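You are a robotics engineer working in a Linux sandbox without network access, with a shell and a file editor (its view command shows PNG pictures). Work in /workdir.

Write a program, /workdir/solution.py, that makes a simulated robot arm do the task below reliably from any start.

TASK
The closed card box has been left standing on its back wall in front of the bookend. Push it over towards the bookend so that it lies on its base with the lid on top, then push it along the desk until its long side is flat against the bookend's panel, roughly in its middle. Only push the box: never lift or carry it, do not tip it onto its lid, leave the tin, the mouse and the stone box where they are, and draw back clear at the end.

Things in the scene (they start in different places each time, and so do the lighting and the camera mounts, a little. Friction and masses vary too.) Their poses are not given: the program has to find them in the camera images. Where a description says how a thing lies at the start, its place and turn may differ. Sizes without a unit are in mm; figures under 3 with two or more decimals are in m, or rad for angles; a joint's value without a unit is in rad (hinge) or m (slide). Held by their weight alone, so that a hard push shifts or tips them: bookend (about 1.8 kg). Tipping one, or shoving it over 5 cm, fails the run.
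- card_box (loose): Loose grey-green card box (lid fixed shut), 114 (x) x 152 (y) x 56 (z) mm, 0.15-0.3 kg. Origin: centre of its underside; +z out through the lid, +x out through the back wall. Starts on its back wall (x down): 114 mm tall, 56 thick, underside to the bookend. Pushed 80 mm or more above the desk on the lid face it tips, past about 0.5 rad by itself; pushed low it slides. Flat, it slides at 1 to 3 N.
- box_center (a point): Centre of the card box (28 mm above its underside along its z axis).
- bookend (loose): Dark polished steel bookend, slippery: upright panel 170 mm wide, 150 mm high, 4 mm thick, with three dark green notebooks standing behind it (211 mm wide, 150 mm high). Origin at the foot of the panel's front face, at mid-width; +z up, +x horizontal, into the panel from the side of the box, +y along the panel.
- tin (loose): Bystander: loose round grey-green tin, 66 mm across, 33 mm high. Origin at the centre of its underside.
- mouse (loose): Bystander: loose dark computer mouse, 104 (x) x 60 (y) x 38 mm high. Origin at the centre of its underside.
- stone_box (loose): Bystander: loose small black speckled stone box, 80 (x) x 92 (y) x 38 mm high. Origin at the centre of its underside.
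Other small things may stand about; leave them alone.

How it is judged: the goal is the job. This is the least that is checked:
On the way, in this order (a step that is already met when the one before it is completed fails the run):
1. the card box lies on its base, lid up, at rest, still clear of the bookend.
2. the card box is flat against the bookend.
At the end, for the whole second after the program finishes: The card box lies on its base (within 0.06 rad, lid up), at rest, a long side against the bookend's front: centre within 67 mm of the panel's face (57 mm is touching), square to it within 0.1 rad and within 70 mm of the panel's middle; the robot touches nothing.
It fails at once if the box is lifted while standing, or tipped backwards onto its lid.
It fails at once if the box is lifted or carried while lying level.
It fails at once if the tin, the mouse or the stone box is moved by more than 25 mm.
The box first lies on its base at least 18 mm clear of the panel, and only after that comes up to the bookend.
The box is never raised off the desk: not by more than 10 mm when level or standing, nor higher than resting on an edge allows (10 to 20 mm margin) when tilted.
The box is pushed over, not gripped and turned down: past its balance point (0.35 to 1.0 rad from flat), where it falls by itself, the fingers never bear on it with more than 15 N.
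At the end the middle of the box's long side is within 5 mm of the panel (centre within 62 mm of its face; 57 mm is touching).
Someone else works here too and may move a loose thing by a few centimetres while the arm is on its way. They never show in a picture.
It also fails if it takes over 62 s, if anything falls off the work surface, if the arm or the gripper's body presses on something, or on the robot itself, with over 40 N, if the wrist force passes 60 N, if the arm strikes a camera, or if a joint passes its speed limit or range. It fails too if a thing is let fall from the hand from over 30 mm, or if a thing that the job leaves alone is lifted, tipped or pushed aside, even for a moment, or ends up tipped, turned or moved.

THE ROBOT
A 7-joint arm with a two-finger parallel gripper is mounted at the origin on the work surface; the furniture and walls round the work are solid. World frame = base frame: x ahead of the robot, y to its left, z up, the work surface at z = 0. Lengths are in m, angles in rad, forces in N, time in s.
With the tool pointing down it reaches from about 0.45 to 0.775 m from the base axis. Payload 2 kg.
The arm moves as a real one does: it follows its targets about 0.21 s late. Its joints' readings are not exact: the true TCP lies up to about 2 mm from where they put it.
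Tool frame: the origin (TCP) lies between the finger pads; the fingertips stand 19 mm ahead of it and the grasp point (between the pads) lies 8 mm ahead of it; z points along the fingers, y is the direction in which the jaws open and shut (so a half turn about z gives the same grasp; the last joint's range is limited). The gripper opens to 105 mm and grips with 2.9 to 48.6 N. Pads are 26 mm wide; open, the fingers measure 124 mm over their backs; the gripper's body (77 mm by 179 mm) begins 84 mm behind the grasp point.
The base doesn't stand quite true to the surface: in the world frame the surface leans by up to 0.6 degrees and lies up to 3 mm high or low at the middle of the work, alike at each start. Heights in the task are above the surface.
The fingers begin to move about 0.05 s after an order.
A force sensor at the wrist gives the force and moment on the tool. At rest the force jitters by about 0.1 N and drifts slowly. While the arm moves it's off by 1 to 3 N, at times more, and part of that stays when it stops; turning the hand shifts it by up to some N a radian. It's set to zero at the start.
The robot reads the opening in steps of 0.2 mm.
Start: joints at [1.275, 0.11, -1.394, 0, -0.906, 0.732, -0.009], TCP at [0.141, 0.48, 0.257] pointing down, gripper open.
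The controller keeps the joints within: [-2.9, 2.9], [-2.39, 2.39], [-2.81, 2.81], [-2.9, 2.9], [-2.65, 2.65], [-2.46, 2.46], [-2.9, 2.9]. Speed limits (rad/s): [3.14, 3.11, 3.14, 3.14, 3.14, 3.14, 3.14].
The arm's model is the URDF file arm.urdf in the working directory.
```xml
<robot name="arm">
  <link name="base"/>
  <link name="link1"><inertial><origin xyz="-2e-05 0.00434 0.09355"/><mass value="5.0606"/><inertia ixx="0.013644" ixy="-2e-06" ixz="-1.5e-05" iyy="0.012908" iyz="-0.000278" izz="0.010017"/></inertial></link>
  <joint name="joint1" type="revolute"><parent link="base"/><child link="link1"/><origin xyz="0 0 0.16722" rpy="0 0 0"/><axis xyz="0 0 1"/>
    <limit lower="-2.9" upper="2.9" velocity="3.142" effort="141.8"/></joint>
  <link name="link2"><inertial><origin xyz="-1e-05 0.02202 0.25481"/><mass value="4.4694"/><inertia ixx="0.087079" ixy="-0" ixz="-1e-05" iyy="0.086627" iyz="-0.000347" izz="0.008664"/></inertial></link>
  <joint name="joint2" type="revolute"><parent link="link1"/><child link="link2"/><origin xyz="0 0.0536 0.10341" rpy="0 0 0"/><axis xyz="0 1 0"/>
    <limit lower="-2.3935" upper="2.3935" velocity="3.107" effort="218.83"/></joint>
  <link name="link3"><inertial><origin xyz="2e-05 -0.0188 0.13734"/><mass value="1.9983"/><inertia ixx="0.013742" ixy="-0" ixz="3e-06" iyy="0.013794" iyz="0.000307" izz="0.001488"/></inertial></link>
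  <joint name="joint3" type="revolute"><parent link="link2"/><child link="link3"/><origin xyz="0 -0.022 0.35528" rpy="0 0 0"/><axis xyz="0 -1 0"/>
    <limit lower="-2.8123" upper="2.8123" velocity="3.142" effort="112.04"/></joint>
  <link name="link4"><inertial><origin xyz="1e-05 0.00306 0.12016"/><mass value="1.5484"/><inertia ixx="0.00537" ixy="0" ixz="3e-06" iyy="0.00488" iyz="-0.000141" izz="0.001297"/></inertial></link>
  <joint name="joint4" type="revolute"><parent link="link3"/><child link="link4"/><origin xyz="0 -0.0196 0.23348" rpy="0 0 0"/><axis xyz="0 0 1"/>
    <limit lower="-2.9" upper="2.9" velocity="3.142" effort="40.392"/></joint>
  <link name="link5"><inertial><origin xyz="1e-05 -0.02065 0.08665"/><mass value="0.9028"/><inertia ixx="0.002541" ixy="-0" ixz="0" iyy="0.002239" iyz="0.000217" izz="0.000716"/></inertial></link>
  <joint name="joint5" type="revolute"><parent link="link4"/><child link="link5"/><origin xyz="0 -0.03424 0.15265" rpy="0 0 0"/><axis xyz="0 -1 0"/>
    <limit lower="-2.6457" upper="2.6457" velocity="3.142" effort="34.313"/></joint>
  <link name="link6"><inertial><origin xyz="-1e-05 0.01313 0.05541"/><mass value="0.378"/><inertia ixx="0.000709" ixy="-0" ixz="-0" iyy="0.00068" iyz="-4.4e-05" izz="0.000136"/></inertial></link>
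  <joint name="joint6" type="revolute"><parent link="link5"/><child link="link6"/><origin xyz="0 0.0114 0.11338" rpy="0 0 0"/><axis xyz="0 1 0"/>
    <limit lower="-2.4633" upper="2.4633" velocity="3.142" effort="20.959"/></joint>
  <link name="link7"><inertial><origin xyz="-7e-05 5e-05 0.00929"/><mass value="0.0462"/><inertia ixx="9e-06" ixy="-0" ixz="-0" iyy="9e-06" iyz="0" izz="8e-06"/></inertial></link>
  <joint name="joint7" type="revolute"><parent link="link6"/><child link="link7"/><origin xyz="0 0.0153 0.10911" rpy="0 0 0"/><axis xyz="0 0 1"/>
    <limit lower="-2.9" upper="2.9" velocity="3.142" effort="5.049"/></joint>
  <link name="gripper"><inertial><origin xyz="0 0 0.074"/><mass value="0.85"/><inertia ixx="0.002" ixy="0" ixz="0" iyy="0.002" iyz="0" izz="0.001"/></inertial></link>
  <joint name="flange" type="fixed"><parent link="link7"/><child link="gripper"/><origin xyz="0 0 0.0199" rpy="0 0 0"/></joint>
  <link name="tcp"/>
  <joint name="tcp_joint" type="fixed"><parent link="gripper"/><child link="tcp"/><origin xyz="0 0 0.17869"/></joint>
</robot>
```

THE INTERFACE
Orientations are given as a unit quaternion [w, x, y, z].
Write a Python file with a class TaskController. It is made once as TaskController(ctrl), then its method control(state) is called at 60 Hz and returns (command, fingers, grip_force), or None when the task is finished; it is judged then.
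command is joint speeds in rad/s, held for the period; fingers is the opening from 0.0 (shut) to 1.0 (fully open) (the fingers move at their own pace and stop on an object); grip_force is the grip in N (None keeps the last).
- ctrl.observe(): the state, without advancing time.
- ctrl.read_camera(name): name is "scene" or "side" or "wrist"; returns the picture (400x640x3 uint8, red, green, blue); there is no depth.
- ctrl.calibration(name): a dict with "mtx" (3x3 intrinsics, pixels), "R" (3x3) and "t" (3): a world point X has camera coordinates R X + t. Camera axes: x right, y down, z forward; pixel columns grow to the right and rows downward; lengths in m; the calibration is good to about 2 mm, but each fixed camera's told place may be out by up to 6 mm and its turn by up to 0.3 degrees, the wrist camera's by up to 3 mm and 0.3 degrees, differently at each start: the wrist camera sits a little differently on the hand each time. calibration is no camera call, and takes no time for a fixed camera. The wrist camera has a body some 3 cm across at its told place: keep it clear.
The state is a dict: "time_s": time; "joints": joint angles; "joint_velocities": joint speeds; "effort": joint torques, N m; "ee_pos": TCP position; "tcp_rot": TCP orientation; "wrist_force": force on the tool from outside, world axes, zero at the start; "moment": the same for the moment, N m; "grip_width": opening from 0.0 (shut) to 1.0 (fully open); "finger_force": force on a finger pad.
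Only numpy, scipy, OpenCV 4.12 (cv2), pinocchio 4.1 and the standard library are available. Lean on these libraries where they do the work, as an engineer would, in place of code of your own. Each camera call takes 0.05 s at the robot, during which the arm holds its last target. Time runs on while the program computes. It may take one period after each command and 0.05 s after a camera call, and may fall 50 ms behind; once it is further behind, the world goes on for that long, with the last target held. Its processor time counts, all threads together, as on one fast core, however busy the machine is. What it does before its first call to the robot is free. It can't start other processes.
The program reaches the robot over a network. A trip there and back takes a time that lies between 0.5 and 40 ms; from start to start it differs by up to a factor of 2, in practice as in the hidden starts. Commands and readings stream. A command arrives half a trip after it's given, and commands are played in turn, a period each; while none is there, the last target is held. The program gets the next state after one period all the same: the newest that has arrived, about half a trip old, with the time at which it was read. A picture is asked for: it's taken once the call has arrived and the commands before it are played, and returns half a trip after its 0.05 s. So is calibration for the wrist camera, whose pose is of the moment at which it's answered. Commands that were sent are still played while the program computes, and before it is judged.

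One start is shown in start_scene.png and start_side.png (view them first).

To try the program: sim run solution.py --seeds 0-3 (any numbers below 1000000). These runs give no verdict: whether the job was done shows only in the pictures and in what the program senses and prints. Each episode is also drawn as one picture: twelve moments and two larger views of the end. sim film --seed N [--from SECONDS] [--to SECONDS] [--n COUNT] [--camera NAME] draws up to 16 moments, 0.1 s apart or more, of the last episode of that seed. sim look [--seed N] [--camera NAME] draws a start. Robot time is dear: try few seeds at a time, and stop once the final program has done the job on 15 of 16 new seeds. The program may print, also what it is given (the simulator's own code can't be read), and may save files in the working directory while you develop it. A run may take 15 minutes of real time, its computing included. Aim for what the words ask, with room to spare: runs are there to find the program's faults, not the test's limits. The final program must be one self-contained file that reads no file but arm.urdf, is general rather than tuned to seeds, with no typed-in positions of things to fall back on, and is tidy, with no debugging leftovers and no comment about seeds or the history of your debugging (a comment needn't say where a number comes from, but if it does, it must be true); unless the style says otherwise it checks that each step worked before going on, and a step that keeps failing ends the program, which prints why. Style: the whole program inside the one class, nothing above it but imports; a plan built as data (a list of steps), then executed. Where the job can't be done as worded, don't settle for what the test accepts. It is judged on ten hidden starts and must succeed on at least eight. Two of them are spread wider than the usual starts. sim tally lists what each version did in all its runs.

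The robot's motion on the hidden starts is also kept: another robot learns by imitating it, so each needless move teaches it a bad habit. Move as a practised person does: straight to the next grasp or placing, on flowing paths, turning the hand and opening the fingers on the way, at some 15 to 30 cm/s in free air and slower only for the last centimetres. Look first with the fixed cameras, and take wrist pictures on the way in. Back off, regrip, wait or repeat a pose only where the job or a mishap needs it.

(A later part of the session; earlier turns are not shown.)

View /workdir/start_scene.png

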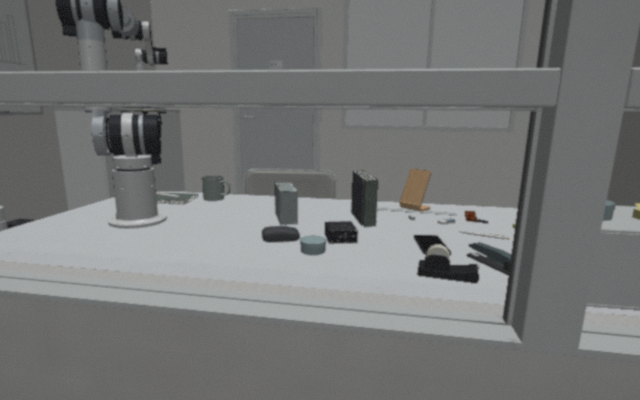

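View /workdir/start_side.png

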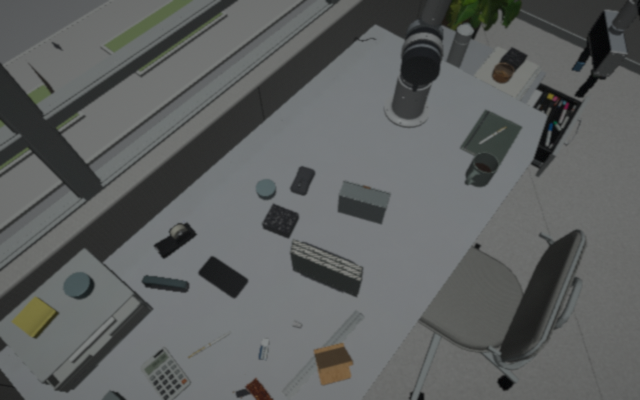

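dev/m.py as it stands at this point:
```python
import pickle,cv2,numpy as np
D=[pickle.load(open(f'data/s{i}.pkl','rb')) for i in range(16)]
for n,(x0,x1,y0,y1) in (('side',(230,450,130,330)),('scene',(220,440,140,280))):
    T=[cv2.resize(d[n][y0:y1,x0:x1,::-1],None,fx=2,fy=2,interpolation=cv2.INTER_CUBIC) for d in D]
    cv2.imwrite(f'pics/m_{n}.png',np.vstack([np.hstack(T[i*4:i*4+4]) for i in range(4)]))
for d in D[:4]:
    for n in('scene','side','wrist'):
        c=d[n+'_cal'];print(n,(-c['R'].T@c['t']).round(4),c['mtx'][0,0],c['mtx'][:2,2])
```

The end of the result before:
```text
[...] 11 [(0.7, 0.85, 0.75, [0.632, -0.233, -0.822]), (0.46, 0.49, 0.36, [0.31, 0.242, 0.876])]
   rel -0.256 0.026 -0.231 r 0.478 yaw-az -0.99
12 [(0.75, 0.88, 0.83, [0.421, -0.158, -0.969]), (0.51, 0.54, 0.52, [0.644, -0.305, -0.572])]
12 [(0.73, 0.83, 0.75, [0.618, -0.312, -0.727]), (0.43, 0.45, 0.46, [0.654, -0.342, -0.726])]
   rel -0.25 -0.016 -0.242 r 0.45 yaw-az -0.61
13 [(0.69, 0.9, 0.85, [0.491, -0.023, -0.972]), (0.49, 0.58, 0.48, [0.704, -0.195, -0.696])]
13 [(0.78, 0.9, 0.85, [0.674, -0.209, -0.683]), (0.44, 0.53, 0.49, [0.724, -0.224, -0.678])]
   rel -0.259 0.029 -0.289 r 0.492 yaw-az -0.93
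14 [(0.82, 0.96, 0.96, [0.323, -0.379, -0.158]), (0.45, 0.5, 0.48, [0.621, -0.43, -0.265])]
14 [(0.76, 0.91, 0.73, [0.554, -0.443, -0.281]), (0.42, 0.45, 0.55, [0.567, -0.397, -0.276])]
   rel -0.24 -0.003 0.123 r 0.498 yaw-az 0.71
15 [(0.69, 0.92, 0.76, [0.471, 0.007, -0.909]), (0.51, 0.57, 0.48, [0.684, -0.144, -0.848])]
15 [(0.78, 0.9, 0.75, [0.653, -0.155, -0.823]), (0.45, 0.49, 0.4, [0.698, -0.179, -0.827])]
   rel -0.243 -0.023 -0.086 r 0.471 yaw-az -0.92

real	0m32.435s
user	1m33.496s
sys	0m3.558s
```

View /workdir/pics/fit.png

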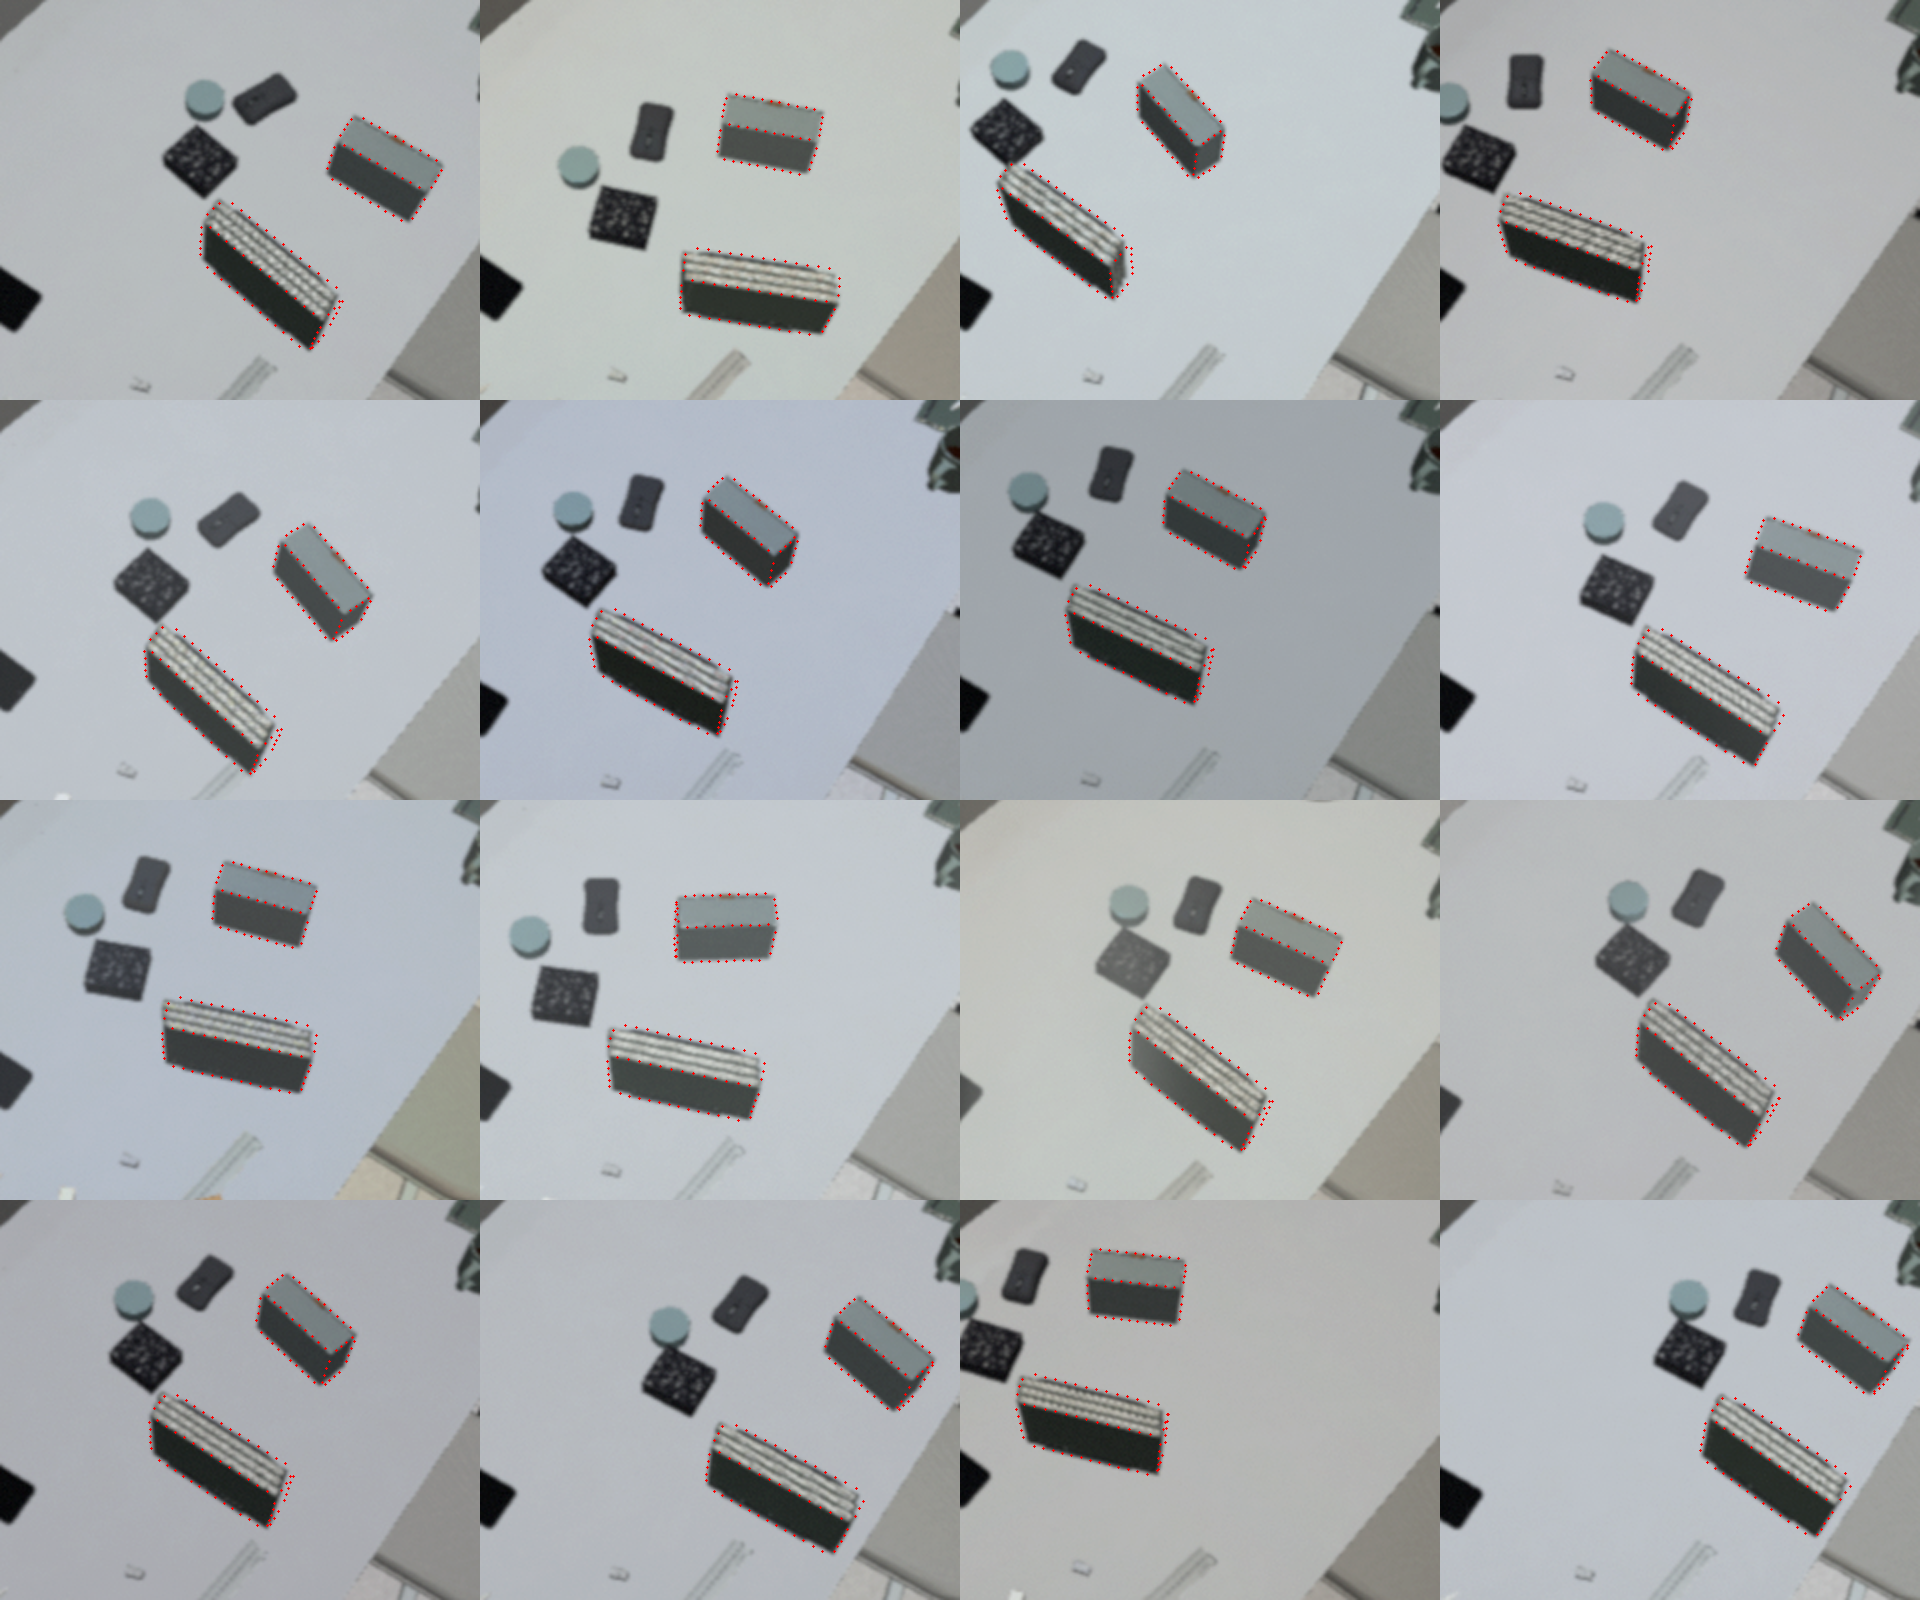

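```bash
cd /workdir; cat > solution.py <<'E'
import itertools
import os
from collections import deque, namedtuple

import cv2
import numpy as np
import pinocchio as pin
from scipy.interpolate import BSpline


class TaskController:
    """Tips the standing card box onto its base and pushes it against the bookend.

    Things have planar poses (x, y, yaw), with yaw along the push. The hand has a pose
    (x, y, z, yaw, lean), taken midway between the leading edges of the two fingertips.
    Actions are generators that yield one joint speed command per period.
    """

    Step = namedtuple("Step", "name action check retry_from")
    Model = namedtuple("Model", "points tangents normals")
    View = namedtuple("View", "image projection eye rows")

    class Mishap(Exception):
        """A step did not work; the message says why."""

    DT = 1 / 60
    TRIES = 3
    TIME_LIMIT = 56.0

    # Things
    BOX_DEPTH, BOX_WIDTH, BOX_HEIGHT = 0.114, 0.152, 0.056
    PANEL_WIDTH, BOOKS_WIDTH, BOOKEND_HEIGHT = 0.170, 0.211, 0.150
    PANEL_THICKNESS, BOOKEND_DEPTH = 0.004, 0.048

    # Hand
    TIP_IN_TOOL = np.array([-0.013, 0.0, 0.019])
    OPENING = 0.85
    GRIP_FORCE = 30.0
    LEAN = 0.25
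    MAX_JOINT_SPEED = 2.2

    # Motion
    AIR_SPEED, NEAR_SPEED, TIP_SPEED = 0.28, 0.16, 0.075
    PUSH_SPEED, SEAT_SPEED = 0.07, 0.015
    ACCELERATION = 0.6
    TIP_HEIGHT, TIP_ANGLE = 0.096, 0.62
    PUSH_HEIGHT = 0.026
    BUMP_FORCE, SEAT_FORCE = 14.0, 3.0

    # Vision
    CELL = 0.004
    MIN_MATCH = 0.65
    WRIST_CLEAR_ROWS = 195
    PICTURE_AGE = 0.05

    def __init__(self, ctrl):
        cv2.setNumThreads(1)
        self.ctrl = ctrl
        self.arm = pin.buildModelFromUrdf("arm.urdf")
        self.arm_data = self.arm.createData()
        self.tcp = self.arm.getFrameId("tcp")

        depth, width, height = self.BOX_DEPTH, self.BOX_WIDTH, self.BOX_HEIGHT
        self.standing_model = self._cuboid(-height / 2, height / 2, width, depth)
        self.flat_model = self._cuboid(-depth / 2, depth / 2, width, height)
        self.bookend_model = self._bookend_edges()

        self.state = None
        self.history = deque(maxlen=60)
        self.q = self.posture = self.hand = self.mount = None
        self.speed = 0.0
        self.fingers = 1.0
        self.box = self.bookend = None
        self.standing = True
        self.side_offset = np.zeros(3)
        self.felt_panel = False

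        self.plan = [
            self.Step("find", self._find, self._check_room, "find"),
            self.Step("reach", self._reach, self._check_lined_up, "find"),
            self.Step("tip", self._tip, self._check_fallen, "find"),
            self.Step("get behind", self._get_behind, self._check_behind, "find"),
            self.Step("push", self._push, self._check_felt_panel, "find"),
            self.Step("draw back", self._draw_back, self._check_seated, "find"),
        ]
        self.program = self._execute()

    def control(self, state):
        self._note(state)
        command = next(self.program, None)
        return None if command is None else (command, self.fingers, self.GRIP_FORCE)

    def _note(self, state):
        self.state = state
        if not self.history or state["time_s"] > self.history[-1][0]:
            self.history.append(np.r_[state["time_s"], state["joints"], state["wrist_force"]])

    # ------------------------------------------------------------------ plan

    def _execute(self):
        self._start()
        names = [step.name for step in self.plan]
        failures = dict.fromkeys(names, 0)
        index = 0
        while index < len(self.plan):
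            step = self.plan[index]
            try:
                yield from step.action()
                step.check()
                index += 1
            except self.Mishap as mishap:
                print(f"'{step.name}' did not work: {mishap}")
                return
        print("Done: the box lies lid up against the bookend.")

    def _start(self):
        self.q = np.array(self.state["joints"], float)
        self.posture = self.q.copy()
        self.hand = self._hand_pose(self.q)
        told = self.ctrl.calibration("wrist")
        world_to_camera = pin.SE3(np.array(told["R"]), np.array(told["t"]))
        self.mount = (np.array(told["mtx"]), world_to_camera * self._tool(self.q))

    def _require(self, condition, complaint):
        if not condition:
            raise self.Mishap(complaint)

    # ----------------------------------------------------------------- steps

    def _find(self):
        view = self._picture("side")
        whole_reach = dict(centre=(0.5, 0.0, 0.0), span=(0.45, 0.75, np.pi / 2), count=4)
        bookend, match = self._locate(view, self.bookend_model_symmetric(), **whole_reach)
        self._require(match > self.MIN_MATCH, "the bookend is not to be seen")
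        box, match = self._locate(view, self.standing_model, **whole_reach)
        self._require(match > self.MIN_MATCH, "the box is not to be seen")
        towards = np.arctan2(*(bookend - box)[1::-1])
        for pose in (box, bookend):
            pose[2] += np.pi * np.round((towards - pose[2]) / np.pi)
        self.box = box
        self.bookend = self._shift(bookend, -self.BOOKEND_DEPTH / 2)
        self._track_bookend(view)
        yield np.zeros(7)

    def bookend_model_symmetric(self):
        d = self.BOOKEND_DEPTH
        return self._cuboid(-d / 2, d / 2, self.BOOKS_WIDTH, self.BOOKEND_HEIGHT)

    def _check_room(self):
        pass

    def _reach(self):
        start = self.hand.copy()
        lid = -self.BOX_HEIGHT / 2

        def route():
            above = self._at_box(lid - 0.065, 0.165, self.NEAR_SPEED)
            return [*self._arc(start, above), above,
                    self._at_box(lid - 0.050, self.TIP_HEIGHT, self.NEAR_SPEED),
                    self._at_box(lid - 0.020, self.TIP_HEIGHT, self.TIP_SPEED)]

        self.fingers = self.OPENING
        looks = [(d, self._look_wrist) for d in (0.20, 0.11, 0.04)]
        yield from self._follow(route, looks)

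    def _look_wrist(self):
        view = self._picture("wrist")
        model = self.standing_model if self.standing else self.flat_model
        box, match = self._locate(view, model, self.box)
        if match > self.MIN_MATCH:
            self.box = box
        return match > self.MIN_MATCH

    def _check_lined_up(self):
        pass

    def _tip(self):
        pivot = self.BOX_HEIGHT / 2
        points = []
        for angle in np.linspace(0, self.TIP_ANGLE, 4):
            sin, cos = np.sin(angle), np.cos(angle)
            points.append(self._at_box(pivot - self.BOX_HEIGHT * cos + self.TIP_HEIGHT * sin,
                                       self.BOX_HEIGHT * sin + self.TIP_HEIGHT * cos, self.TIP_SPEED))
        points[-1][5] = 0.0
        yield from self._follow(lambda: points)
        yield from self._follow(lambda: [self._at_box(pivot - 0.025, 0.110, self.NEAR_SPEED),
                                         self._at_box(pivot - 0.035, 0.095, 0.0)])

    def _check_fallen(self):
        self.box = self._shift(self.box, (self.BOX_HEIGHT + self.BOX_DEPTH) / 2)
        self.standing = False
        self._require(self._look_wrist(), "the box is not seen lying flat")
        view = self._picture("side")
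        box, match = self._locate(view, self.flat_model, self.box - self.side_offset)
        self._require(match > self.MIN_MATCH, "the box is not seen lying flat from the side")
        self.bookend += self.box - box - self.side_offset
        self.side_offset = self.box - box
        self._track_bookend(view)

    def _track_bookend(self, view):
        bookend, match = self._locate(view, self.bookend_model, self.bookend - self.side_offset)
        self._require(match > self.MIN_MATCH, "the bookend is lost from sight")
        self.bookend = bookend + self.side_offset

    def _get_behind(self):
        wall = -self.BOX_DEPTH / 2
        yield from self._follow(lambda: [
            self._at_box(wall - 0.040, self.PUSH_HEIGHT + 0.025, self.NEAR_SPEED),
            self._at_box(wall - 0.030, self.PUSH_HEIGHT, self.NEAR_SPEED),
            self._at_box(wall - 0.008, self.PUSH_HEIGHT, self.PUSH_SPEED)],
            [(0.03, self._look_wrist)])

    def _check_behind(self):
        pass

    def _push(self):
        half = self.BOX_DEPTH / 2
        self.felt_panel = False
        slip = bend = 0.0
        aside = 0.0
        looks = [0.04]
        forces = []
        while True:
            planar = self.hand[[0, 1, 3]]
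            pushed = self._shift(planar, half, aside)
            x, y, yaw = self._relative(self.bookend, pushed)
            gap = -x - half
            if looks and gap < looks[0]:
                looks.pop()
                self._track_bookend(self._picture("side"))
                if self._look_wrist():
                    aside = self._relative(self._hand_pose(self.seen_from)[[0, 1, 3]], self.box)[1]
            if gap < -0.012:
                return
            force = self._force()[:2] @ -np.array([np.cos(planar[2]), np.sin(planar[2])])
            forces.append(force)
            if gap < 0.010 and force - np.median(forces[-45:]) > self.SEAT_FORCE:
                self.felt_panel = True
                return
            touching = self._relative(self.box, planar)[0] > -half
            want_slip, want_bend = self._steer(gap, y, yaw) if touching else (0.0, 0.0)
            slip += 0.35 * (want_slip - slip)
            bend += 0.35 * (want_bend - bend)
            limit = np.sqrt(self.SEAT_SPEED ** 2 + 0.3 * max(gap - 0.005, 0))
            self.speed = min(self.speed + self.ACCELERATION * self.DT, self.PUSH_SPEED, limit)
            ahead = self.speed * self.DT / np.hypot(1, slip)
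            pushed = self._shift(pushed, ahead, slip * ahead) + [0, 0, bend * ahead]
            x, y, yaw = self._shift(pushed, -half, -aside)
            yield self._move_to(np.array([x, y, self.PUSH_HEIGHT, yaw, self.LEAN]))

    def _steer(self, gap, offset, yaw):
        """Sideways slip and turn of the box per metre pushed, keeping both fingers on it."""
        run = gap - 0.012
        spread, lever, half = 0.051 ** 2, 0.036, self.BOX_DEPTH / 2
        bearing = np.arctan2(-offset, max(run, 0.015))
        most = np.clip(5.0 * (run - 0.012), 0.0, 0.25)
        heading = np.clip(bearing - np.clip(bearing, -0.3, 0.3), -most, most)
        bend = np.clip((heading - yaw) / 0.009, -10.0, 10.0)
        slip = np.clip(np.tan(np.clip(bearing - yaw, -0.4, 0.4)),
                       (-lever - bend * spread) / half, (lever - bend * spread) / half)
        return slip * np.clip(run / 0.01 + 0.5, 0, 1), bend

    def _check_felt_panel(self):
        self._require(self.felt_panel, "the panel was not felt where it was seen")

    def _draw_back(self):
        self.hand = self.hand.copy()
        self.speed = 0.05
        self.box = self._shift(self.hand[[0, 1, 3]], self.BOX_DEPTH / 2)
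        wall = -self.BOX_DEPTH / 2
        yield from self._follow(lambda: [
            self._at_box(wall - 0.035, self.PUSH_HEIGHT, self.AIR_SPEED),
            self._at_box(wall - 0.070, 0.14, 0.0)])
        for _ in range(12):
            yield np.zeros(7)

    def _check_seated(self):
        self._look_wrist()
        view = self._picture("side")
        box, match = self._locate(view, self.flat_model, self.box - self.side_offset)
        self._track_bookend(view)
        print(match, self._relative(self.bookend, box + self.side_offset), self._relative(self.bookend, self.box))

    # ---------------------------------------------------------------- motion

    def _at_box(self, ahead, height, speed):
        """A route point on the box's centre line: hand pose and speed."""
        x, y, yaw = self._shift(self.box, ahead)
        return np.array([x, y, height, yaw, self.LEAN, speed])

    def _arc(self, start, end):
        """Route points that sweep round the arm's base between two hand poses."""
        radii = np.hypot(start[0], start[1]), np.hypot(end[0], end[1])
        angles = np.arctan2(start[1], start[0]), np.arctan2(end[1], end[0])
        points = []
        for share in (0.25, 0.5, 0.75):
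            radius, angle = np.interp(share, (0, 1), radii), np.interp(share, (0, 1), angles)
            rest = start[2:] + np.array([share, 1.15 * share, 1.15 * share]) * (end[2:5] - start[2:])
            points.append(np.r_[radius * np.cos(angle), radius * np.sin(angle), rest, self.AIR_SPEED])
        return points

    def _follow(self, route, looks=()):
        """Follows a spline from the hand through route(), which looks may shift on the way.

        looks holds (distance left, function) pairs, farthest first.
        """
        looks = list(looks)
        goal = np.array(route())
        first = np.r_[self.hand, goal[0, 5]]
        points = eased = goal = np.vstack([first, goal])
        degree = min(2, len(points) - 1)
        knots = np.r_[np.zeros(degree), np.linspace(0, 1, len(points) - degree + 1), np.ones(degree)]
        grid = np.linspace(0, 1, 160)
        basis = BSpline.design_matrix(grid, knots, degree).toarray()
        progress, calm = 0.0, self._force()
        while progress < 1:
            eased = eased + 0.2 * (goal - eased)
            points = points + 0.2 * (eased - points)
            path = basis @ points
            steps = np.linalg.norm(np.diff(path[:, :4], axis=0) * [1, 1, 1, 0.06], axis=1) + 1e-9
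            length = np.r_[0, np.cumsum(steps)]
            done = np.interp(progress, grid, length)
            if looks and length[-1] - done < looks[0][0]:
                looks.pop(0)[1]()
                goal = np.vstack([first, route()])
            self._require(np.linalg.norm(self._force() - calm) < self.BUMP_FORCE, "the hand met something")
            limits = np.maximum(path[:, 5], goal[:, 5].max(initial=0) * 0 + np.sort(np.unique(goal[:, 5]))[int(goal[-1, 5] == 0)])
            limits[-1] = max(goal[-1, 5], 0.01)
            coming = length > done
            allowed = np.sqrt(np.min(limits[coming] ** 2 + 2 * self.ACCELERATION * (length[coming] - done)))
            self.speed = min(self.speed + self.ACCELERATION * self.DT, allowed)
            progress = np.interp(done + self.speed * self.DT, length, grid)
            yield self._move_to(np.array([np.interp(progress, grid, column) for column in path.T[:5]]))
        if goal[-1, 5] == 0:
            self.speed = 0.0

    def _move_to(self, hand):
        """The joint speeds that bring the arm's target to this hand pose in one period."""
        self.hand = hand
        rotation = pin.rpy.rpyToMatrix(0.0, np.pi - hand[4], hand[3])
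        position = hand[:3] - rotation @ self.TIP_IN_TOOL
        q = self.q.copy()
        relax = 0.05 * min(1.0, self.speed / 0.2) * (self.posture - q) * [0, 0, 0, 1, 1, 1, 0]
        for _ in range(2):
            tool = self._tool(q)
            error = np.r_[position - tool.translation, pin.log3(rotation @ tool.rotation.T)]
            jacobian = pin.computeFrameJacobian(self.arm, self.arm_data, q, self.tcp, pin.LOCAL_WORLD_ALIGNED)
            q += relax + jacobian.T @ np.linalg.solve(jacobian @ jacobian.T + 1e-5 * np.eye(6),
                                                      error - jacobian @ relax)
            relax = np.zeros(7)
        q = np.clip(q, self.arm.lowerPositionLimit + 0.05, self.arm.upperPositionLimit - 0.05)
        command = (q - self.q) / self.DT
        command /= max(1.0, np.abs(command).max() / self.MAX_JOINT_SPEED)
        self.q = self.q + command * self.DT
        return command

    def _tool(self, q):
        pin.framesForwardKinematics(self.arm, self.arm_data, q)
        return self.arm_data.oMf[self.tcp].copy()

    def _hand_pose(self, q):
        tool = self._tool(q)
        yaw = np.arctan2(-tool.rotation[0, 1], tool.rotation[1, 1])
        return np.r_[tool.act(self.TIP_IN_TOOL), yaw, np.arcsin(-tool.rotation[2, 0])]

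    def _force(self):
        return np.mean([row[8:] for row in list(self.history)[-2:]], axis=0)

    @staticmethod
    def _shift(pose, ahead, left=0.0):
        cos, sin = np.cos(pose[2]), np.sin(pose[2])
        return pose + np.array([cos * ahead - sin * left, sin * ahead + cos * left, 0.0])

    @staticmethod
    def _relative(frame, pose):
        cos, sin = np.cos(frame[2]), np.sin(frame[2])
        x, y, yaw = pose - frame
        return np.array([cos * x + sin * y, cos * y - sin * x, yaw])

    # ---------------------------------------------------------------- vision

    def _cuboid(self, near, far, width, height):
        """Points along a cuboid's edges, each with its direction and its two faces' normals."""
        low, high, axes = np.array([near, -width / 2, 0]), np.array([far, width / 2, height]), np.eye(3)
        points, tangents, normals = [], [], []
        for along in range(3):
            others = [axis for axis in range(3) if axis != along]
            count = max(3, round((high - low)[along] / (0.028 if along == 2 else 0.014)))
            for sides, index in itertools.product(itertools.product((-1, 1), repeat=2), range(count)):
                point = low + (high - low) * (index + 1) / (count + 1)
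                point[others] = np.where(np.array(sides) > 0, high[others], low[others])
                points.append(point)
                tangents.append(axes[along])
                normals.append(axes[others] * np.array(sides)[:, None])
        return self.Model(np.array(points), np.array(tangents), np.array(normals))

    def _bookend_edges(self):
        """The block of notebooks, with the panel standing proud of its front."""
        model = self._cuboid(self.PANEL_THICKNESS, self.BOOKEND_DEPTH, self.BOOKS_WIDTH, self.BOOKEND_HEIGHT)
        x, y, _ = model.points.T
        x[np.isclose(x, self.PANEL_THICKNESS) & (np.abs(y) < self.PANEL_WIDTH / 2)] = 0.0
        return model

    def _picture(self, camera):
        image = self.ctrl.read_camera(camera)
        self._note(self.ctrl.observe())
        if camera == "wrist":
            log = np.array(self.history)
            moment = self.state["time_s"] - self.PICTURE_AGE
            self.seen_from = np.array([np.interp(moment, log[:, 0], joint) for joint in log.T[1:8]])
            intrinsics, tool_to_camera = self.mount
            extrinsics = (tool_to_camera * self._tool(self.seen_from).inverse()).homogeneous[:3]
            rows = self.WRIST_CLEAR_ROWS
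        else:
            told = self.ctrl.calibration(camera)
            intrinsics, extrinsics, rows = np.array(told["mtx"]), np.c_[told["R"], told["t"]], len(image)
        smooth = cv2.GaussianBlur(image[:rows].astype(np.float32), (0, 0), 1.2 if camera == "wrist" else 0.7)
        return self.View(smooth, intrinsics @ extrinsics, -extrinsics[:, :3].T @ extrinsics[:, 3], rows)

    def _locate(self, view, model, centre, span=(0.07, 0.07, 0.4), count=2):
        """The model's best pose within span of centre, and how well it matches (0 to 1)."""
        fits = [self._refine(view, model, pose) for pose in self._candidates(view, model, centre, span, count)]
        return max(fits, key=lambda fit: fit[1])

    def _edge_directions(self, view, corner, size, height):
        """The picture laid onto a level plane, as edge strength times (cos, sin) of twice the edge normal."""
        plane = np.array([[self.CELL, 0, corner[0]], [0, self.CELL, corner[1]], [0, 0, height], [0, 0, 1]])
        flat = cv2.warpPerspective(view.image, view.projection @ plane, size,
                                   flags=cv2.INTER_LINEAR | cv2.WARP_INVERSE_MAP, borderValue=(np.nan,) * 3)
        dx, dy = cv2.Sobel(flat, -1, 1, 0, scale=1 / 8), cv2.Sobel(flat, -1, 0, 1, scale=1 / 8)
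        xx, yy, xy = (cv2.transform(product, np.ones((1, 3))) for product in (dx * dx, dy * dy, dx * dy))
        return [cv2.GaussianBlur(cv2.patchNaNs(part / (xx + yy + 12), 0), (0, 0), 0.7) for part in (xx - yy, 2 * xy)]

    def _candidates(self, view, model, centre, span, count):
        """Slides the model's level edges over a grid of poses and returns the best separate ones."""
        level = model.tangents[:, 2] == 0
        margin = int(np.linalg.norm(model.points[:, :2], axis=1).max() / self.CELL) + 2
        columns, rows = (2 * int(half / self.CELL) + 1 for half in span[:2])
        origin = np.array(centre[:2]) - self.CELL * np.array([columns // 2, rows // 2])
        size = (columns + 2 * margin, rows + 2 * margin)
        planes = {height: self._edge_directions(view, origin - margin * self.CELL, size, height)
                  for height in np.unique(model.points[level, 2])}
        best, best_yaw = np.full((rows, columns), -1, np.float32), np.zeros((rows, columns))
        for yaw in centre[2] + np.arange(-span[2], span[2] + 0.01, 0.08):
            shown = level & self._facing(view, model, (*centre[:2], yaw))
            cells = np.rint(self._place(model.points[shown], (0, 0, yaw))[:, :2] / self.CELL).astype(int) + margin
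            crosswise = {height: cv2.addWeighted(cos, np.cos(2 * yaw), sin, np.sin(2 * yaw), 0)
                         for height, (cos, sin) in planes.items()}
            total = np.zeros((rows, columns), np.float32)
            for (i, j), height, across in zip(cells, model.points[shown, 2], model.tangents[shown, 1]):
                (np.add if across else np.subtract)(total, crosswise[height][j:j + rows, i:i + columns], out=total)
            total /= len(cells)
            best_yaw[total > best] = yaw
            np.maximum(best, total, out=best)
        poses = []
        for _ in range(count):
            j, i = np.unravel_index(best.argmax(), best.shape)
            poses.append(np.r_[origin + self.CELL * np.array([i, j]), best_yaw[j, i]])
            cv2.circle(best, (int(i), int(j)), 4, -1, cv2.FILLED)
        return poses

    def _refine(self, view, model, pose):
        """Pulls the model's edges onto the picture's by robust least squares."""
        for reach in (0.010, 0.006, 0.004):
            shown = self._facing(view, model, pose)
            pixels = self._project(view, model.points, pose)
            shown &= np.all((pixels > 3) & (pixels < [view.image.shape[1] - 4, view.rows - 4]), axis=1)
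            if shown.sum() < 18:
                return pose, 0.0
            points, pixels = model.points[shown], pixels[shown]
            tangents = self._project(view, points + 0.001 * model.tangents[shown], pose) - pixels
            tangents /= np.linalg.norm(tangents, axis=1, keepdims=True)
            normals = tangents[:, ::-1] * [-1, 1]
            jacobian = np.stack([np.sum((self._project(view, points, pose + nudge) - pixels) * normals, axis=1)
                                 for nudge in 1e-4 * np.eye(3)], axis=1) / 1e-4
            window = max(2.0, reach * np.linalg.norm(jacobian[:, :2], axis=1).max())
            offsets = np.arange(-np.ceil(window), np.ceil(window) + 0.1, 0.5)
            slopes = self._slope(view, pixels[:, None] + offsets[:, None] * normals[:, None], normals[:, None])
            peak = np.argmax((slopes * np.exp(-0.5 * (offsets / window) ** 2))[:, 1:-1], axis=1) + 1
            before, top, after = (slopes[np.arange(len(peak)), peak + k] for k in (-1, 0, 1))
            errors = offsets[peak] + np.clip(0.25 * (before - after) / np.minimum(before - 2 * top + after, -1e-6),
                                             -0.5, 0.5)
            change = np.zeros(3)
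            for _ in range(4):
                weights = top ** 2 / (top ** 2 + 16) / (1 + ((errors - jacobian @ change) / (0.35 * window)) ** 2)
                change = np.linalg.solve(jacobian.T @ (weights[:, None] * jacobian) + np.diag([1e3, 1e3, 1]),
                                         jacobian.T @ (weights * errors))
            pose = pose + change
        misses = errors - jacobian @ change
        found = (pixels + errors[:, None] * normals)[:, None]
        sideways = self._slope(view, found, tangents[:, None])[:, 0]
        clean = np.clip((top ** 2 - sideways ** 2) / (top ** 2 + sideways ** 2 + 4), 0, 1)
        return pose, float(np.mean(clean * (np.abs(misses) < 0.7 * window)))

    @staticmethod
    def _slope(view, pixels, directions):
        """The change of colour per pixel at these places, along these directions."""
        ahead, behind = (cv2.remap(view.image, (pixels + half * directions).astype(np.float32), None,
                                   cv2.INTER_LINEAR, borderMode=cv2.BORDER_REPLICATE) for half in (0.5, -0.5))
        return np.linalg.norm(ahead - behind, axis=-1)

    def _facing(self, view, model, pose):
        """Which edge points border a face that is turned to the camera."""
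        eye = np.r_[self._relative(np.array(pose), np.r_[view.eye[:2], 0])[:2], view.eye[2]]
        rays = eye - model.points
        return np.einsum("nfk,nk->nf", model.normals, rays).max(axis=1) > 0.05 * np.linalg.norm(rays, axis=1)

    @staticmethod
    def _place(points, pose):
        cos, sin = np.cos(pose[2]), np.sin(pose[2])
        return points @ np.array([[cos, sin, 0], [-sin, cos, 0], [0, 0, 1]]) + [pose[0], pose[1], 0]

    def _project(self, view, points, pose):
        rays = self._place(points, pose) @ view.projection[:, :3].T + view.projection[:, 3]
        return rays[:, :2] / rays[:, 2:]
E
cat > dev/log_tail.py <<'E'


import pickle, time
_Base = TaskController
class TaskController(_Base):
    def __init__(s, ctrl):
        s.L = dict(ticks=[], pics=[], fits=[])
        class P:
            def __getattr__(p, n): return getattr(ctrl, n)
            def read_camera(p, n):
                s.raw = ctrl.read_camera(n); return s.raw
        super().__init__(P())
    def _picture(s, cam):
        t0 = s.state['time_s']; v = super()._picture(cam)
        s.L['pics'].append(dict(cam=cam, img=s.raw, t0=t0, t=s.state['time_s'], P=v.projection, eye=v.eye, hist=np.array(s.history), tick=len(s.L['ticks'])))
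        return v
    def _locate(s, view, model, *a, **k):
        t = time.process_time(); r = super()._locate(view, model, *a, **k)
        n = 'stand' if model is s.standing_model else 'flat' if model is s.flat_model else 'bookend'
        s.L['fits'].append(dict(pic=len(s.L['pics'])-1, name=n, pose=r[0].copy(), match=r[1], model=tuple(model), ms=1e3*(time.process_time()-t)))
        return r
    def control(s, st):
        r = None
        try:
            r = super().control(st)
            g = s.program.gi_yieldfrom if r is not None else None
            s.L['ticks'].append(dict(st=st, q=s.q.copy(), hand=s.hand.copy(), step=g.__name__ if g else '', bookend=None if s.bookend is None else s.bookend.copy()))
        finally:
            if r is None:
                s.L['mount'] = (s.mount[0], s.mount[1].homogeneous)
                fn = '/workdir/data/run_%d.pkl' % (int(s.L['pics'][0]['img'].sum()) % 100000)
                pickle.dump(s.L, open(fn, 'wb')); print('LOG', fn)
        return r
E
cat > dev/run.sh <<'E'
#!/bin/bash
cd /workdir; cat solution.py dev/log_tail.py $2 > dev/logged.py; sim run dev/logged.py --seeds $1 > dev/out.txt 2>&1
python3 - <<'P'
import re,os
s=None
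for l in open('/workdir/dev/out.txt'):
    m=re.match(r'seed (\d+)',l)
    if m: s=m[1]
    m=re.search(r'LOG (\S+)',l)
    if m: os.replace(m[1],f'/workdir/data/r{s}.pkl')
    elif 'printed:' not in l: print(l,end='')
P
E
chmod +x dev/run.sh
cat > dev/offline.py <<'E'
import sys,pickle,time,numpy as np
sys.path.insert(0,'/workdir')
from solution import TaskController as T
np.set_printoptions(precision=3,suppress=True)
for i in range(16):
    d=pickle.load(open(f'data/s{i}.pkl','rb'))
    class C:
        def observe(s): return d['state']
        def read_camera(s,n): return d[n]
        def calibration(s,n): return d[n+'_cal']
    class U(T):
        def _locate(s,*a,**k):
            r=super()._locate(*a,**k); print(round(r[1],2),end=' '); return r
    c=U(C());t=time.time();c.control(d['state']);print(i,c.box,c.bookend,c._relative(c.bookend,c.box),round(time.time()-t,3))
print(c.hand, d['state']['ee_pos'], c._move_to(c.hand))
E
python3 dev/offline.py
```

```text
0.75 0.97 0.8 0 [ 0.481 -0.065 -0.704] [ 0.627 -0.251 -0.836] [-0.236  0.016  0.132] 0.115
0.89 0.96 0.92 1 [ 0.411 -0.206 -0.29 ] [ 0.656 -0.256 -0.235] [-0.251 -0.008 -0.055] 0.11
0.73 0.95 0.74 2 [ 0.397 -0.276 -1.067] [ 0.555 -0.459 -0.785] [-0.24   0.018 -0.282] 0.109
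0.8 0.89 0.83 3 [ 0.356 -0.31  -0.68 ] [ 0.585 -0.424 -0.473] [-0.256 -0.003 -0.207] 0.107
0.78 0.91 0.8 4 [ 0.495 -0.165 -0.996] [ 0.671 -0.331 -0.797] [-0.242 -0.01  -0.199] 0.107
0.77 0.9 0.8 5 [ 0.413 -0.2   -0.94 ] [ 0.621 -0.353 -0.664] [-0.258 -0.007 -0.275] 0.106
0.84 0.89 0.83 6 [ 0.396 -0.217 -0.7  ] [ 0.581 -0.353 -0.605] [-0.23   0.006 -0.096] 0.105
0.88 0.96 0.91 7 [ 0.473 -0.09  -0.508] [ 0.659 -0.259 -0.702] [-0.251  0.009  0.194] 0.104
0.88 0.98 0.9 8 [ 0.385 -0.223 -0.419] [ 0.609 -0.291 -0.333] [-0.234 -0.009 -0.086] 0.106
0.86 0.97 0.91 9 [ 0.415 -0.249 -0.081] [ 0.635 -0.338 -0.343] [-0.237  0.009  0.262] 0.107
0.83 0.98 0.83 10 [ 0.421 -0.121 -0.546] [ 0.624 -0.264 -0.751] [-0.246 -0.034  0.205] 0.108
0.8 0.94 0.84 11 [ 0.477 -0.028 -1.056] [ 0.631 -0.234 -0.824] [-0.256  0.028 -0.232] 0.103
0.81 0.91 0.82 12 [ 0.421 -0.158 -0.964] [ 0.618 -0.311 -0.728] [-0.249 -0.017 -0.236] 0.107
0.89 0.9 0.92 13 [ 0.491 -0.023 -0.973] [ 0.674 -0.209 -0.681] [-0.259  0.029 -0.292] 0.104
0.84 0.97 0.92 14 [ 0.323 -0.379 -0.16 ] [ 0.554 -0.444 -0.285] [-0.24  -0.003  0.125] 0.102
0.86 0.92 0.9 15 [ 0.471  0.007 -0.907] [ 0.653 -0.154 -0.823] [-0.243 -0.024 -0.084] 0.104
[ 0.145  0.492  0.238  1.284 -0.001] [0.141 0.479 0.257] [ 0.005  0.    -0.    -0.005  0.    -0.     0.004]
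```

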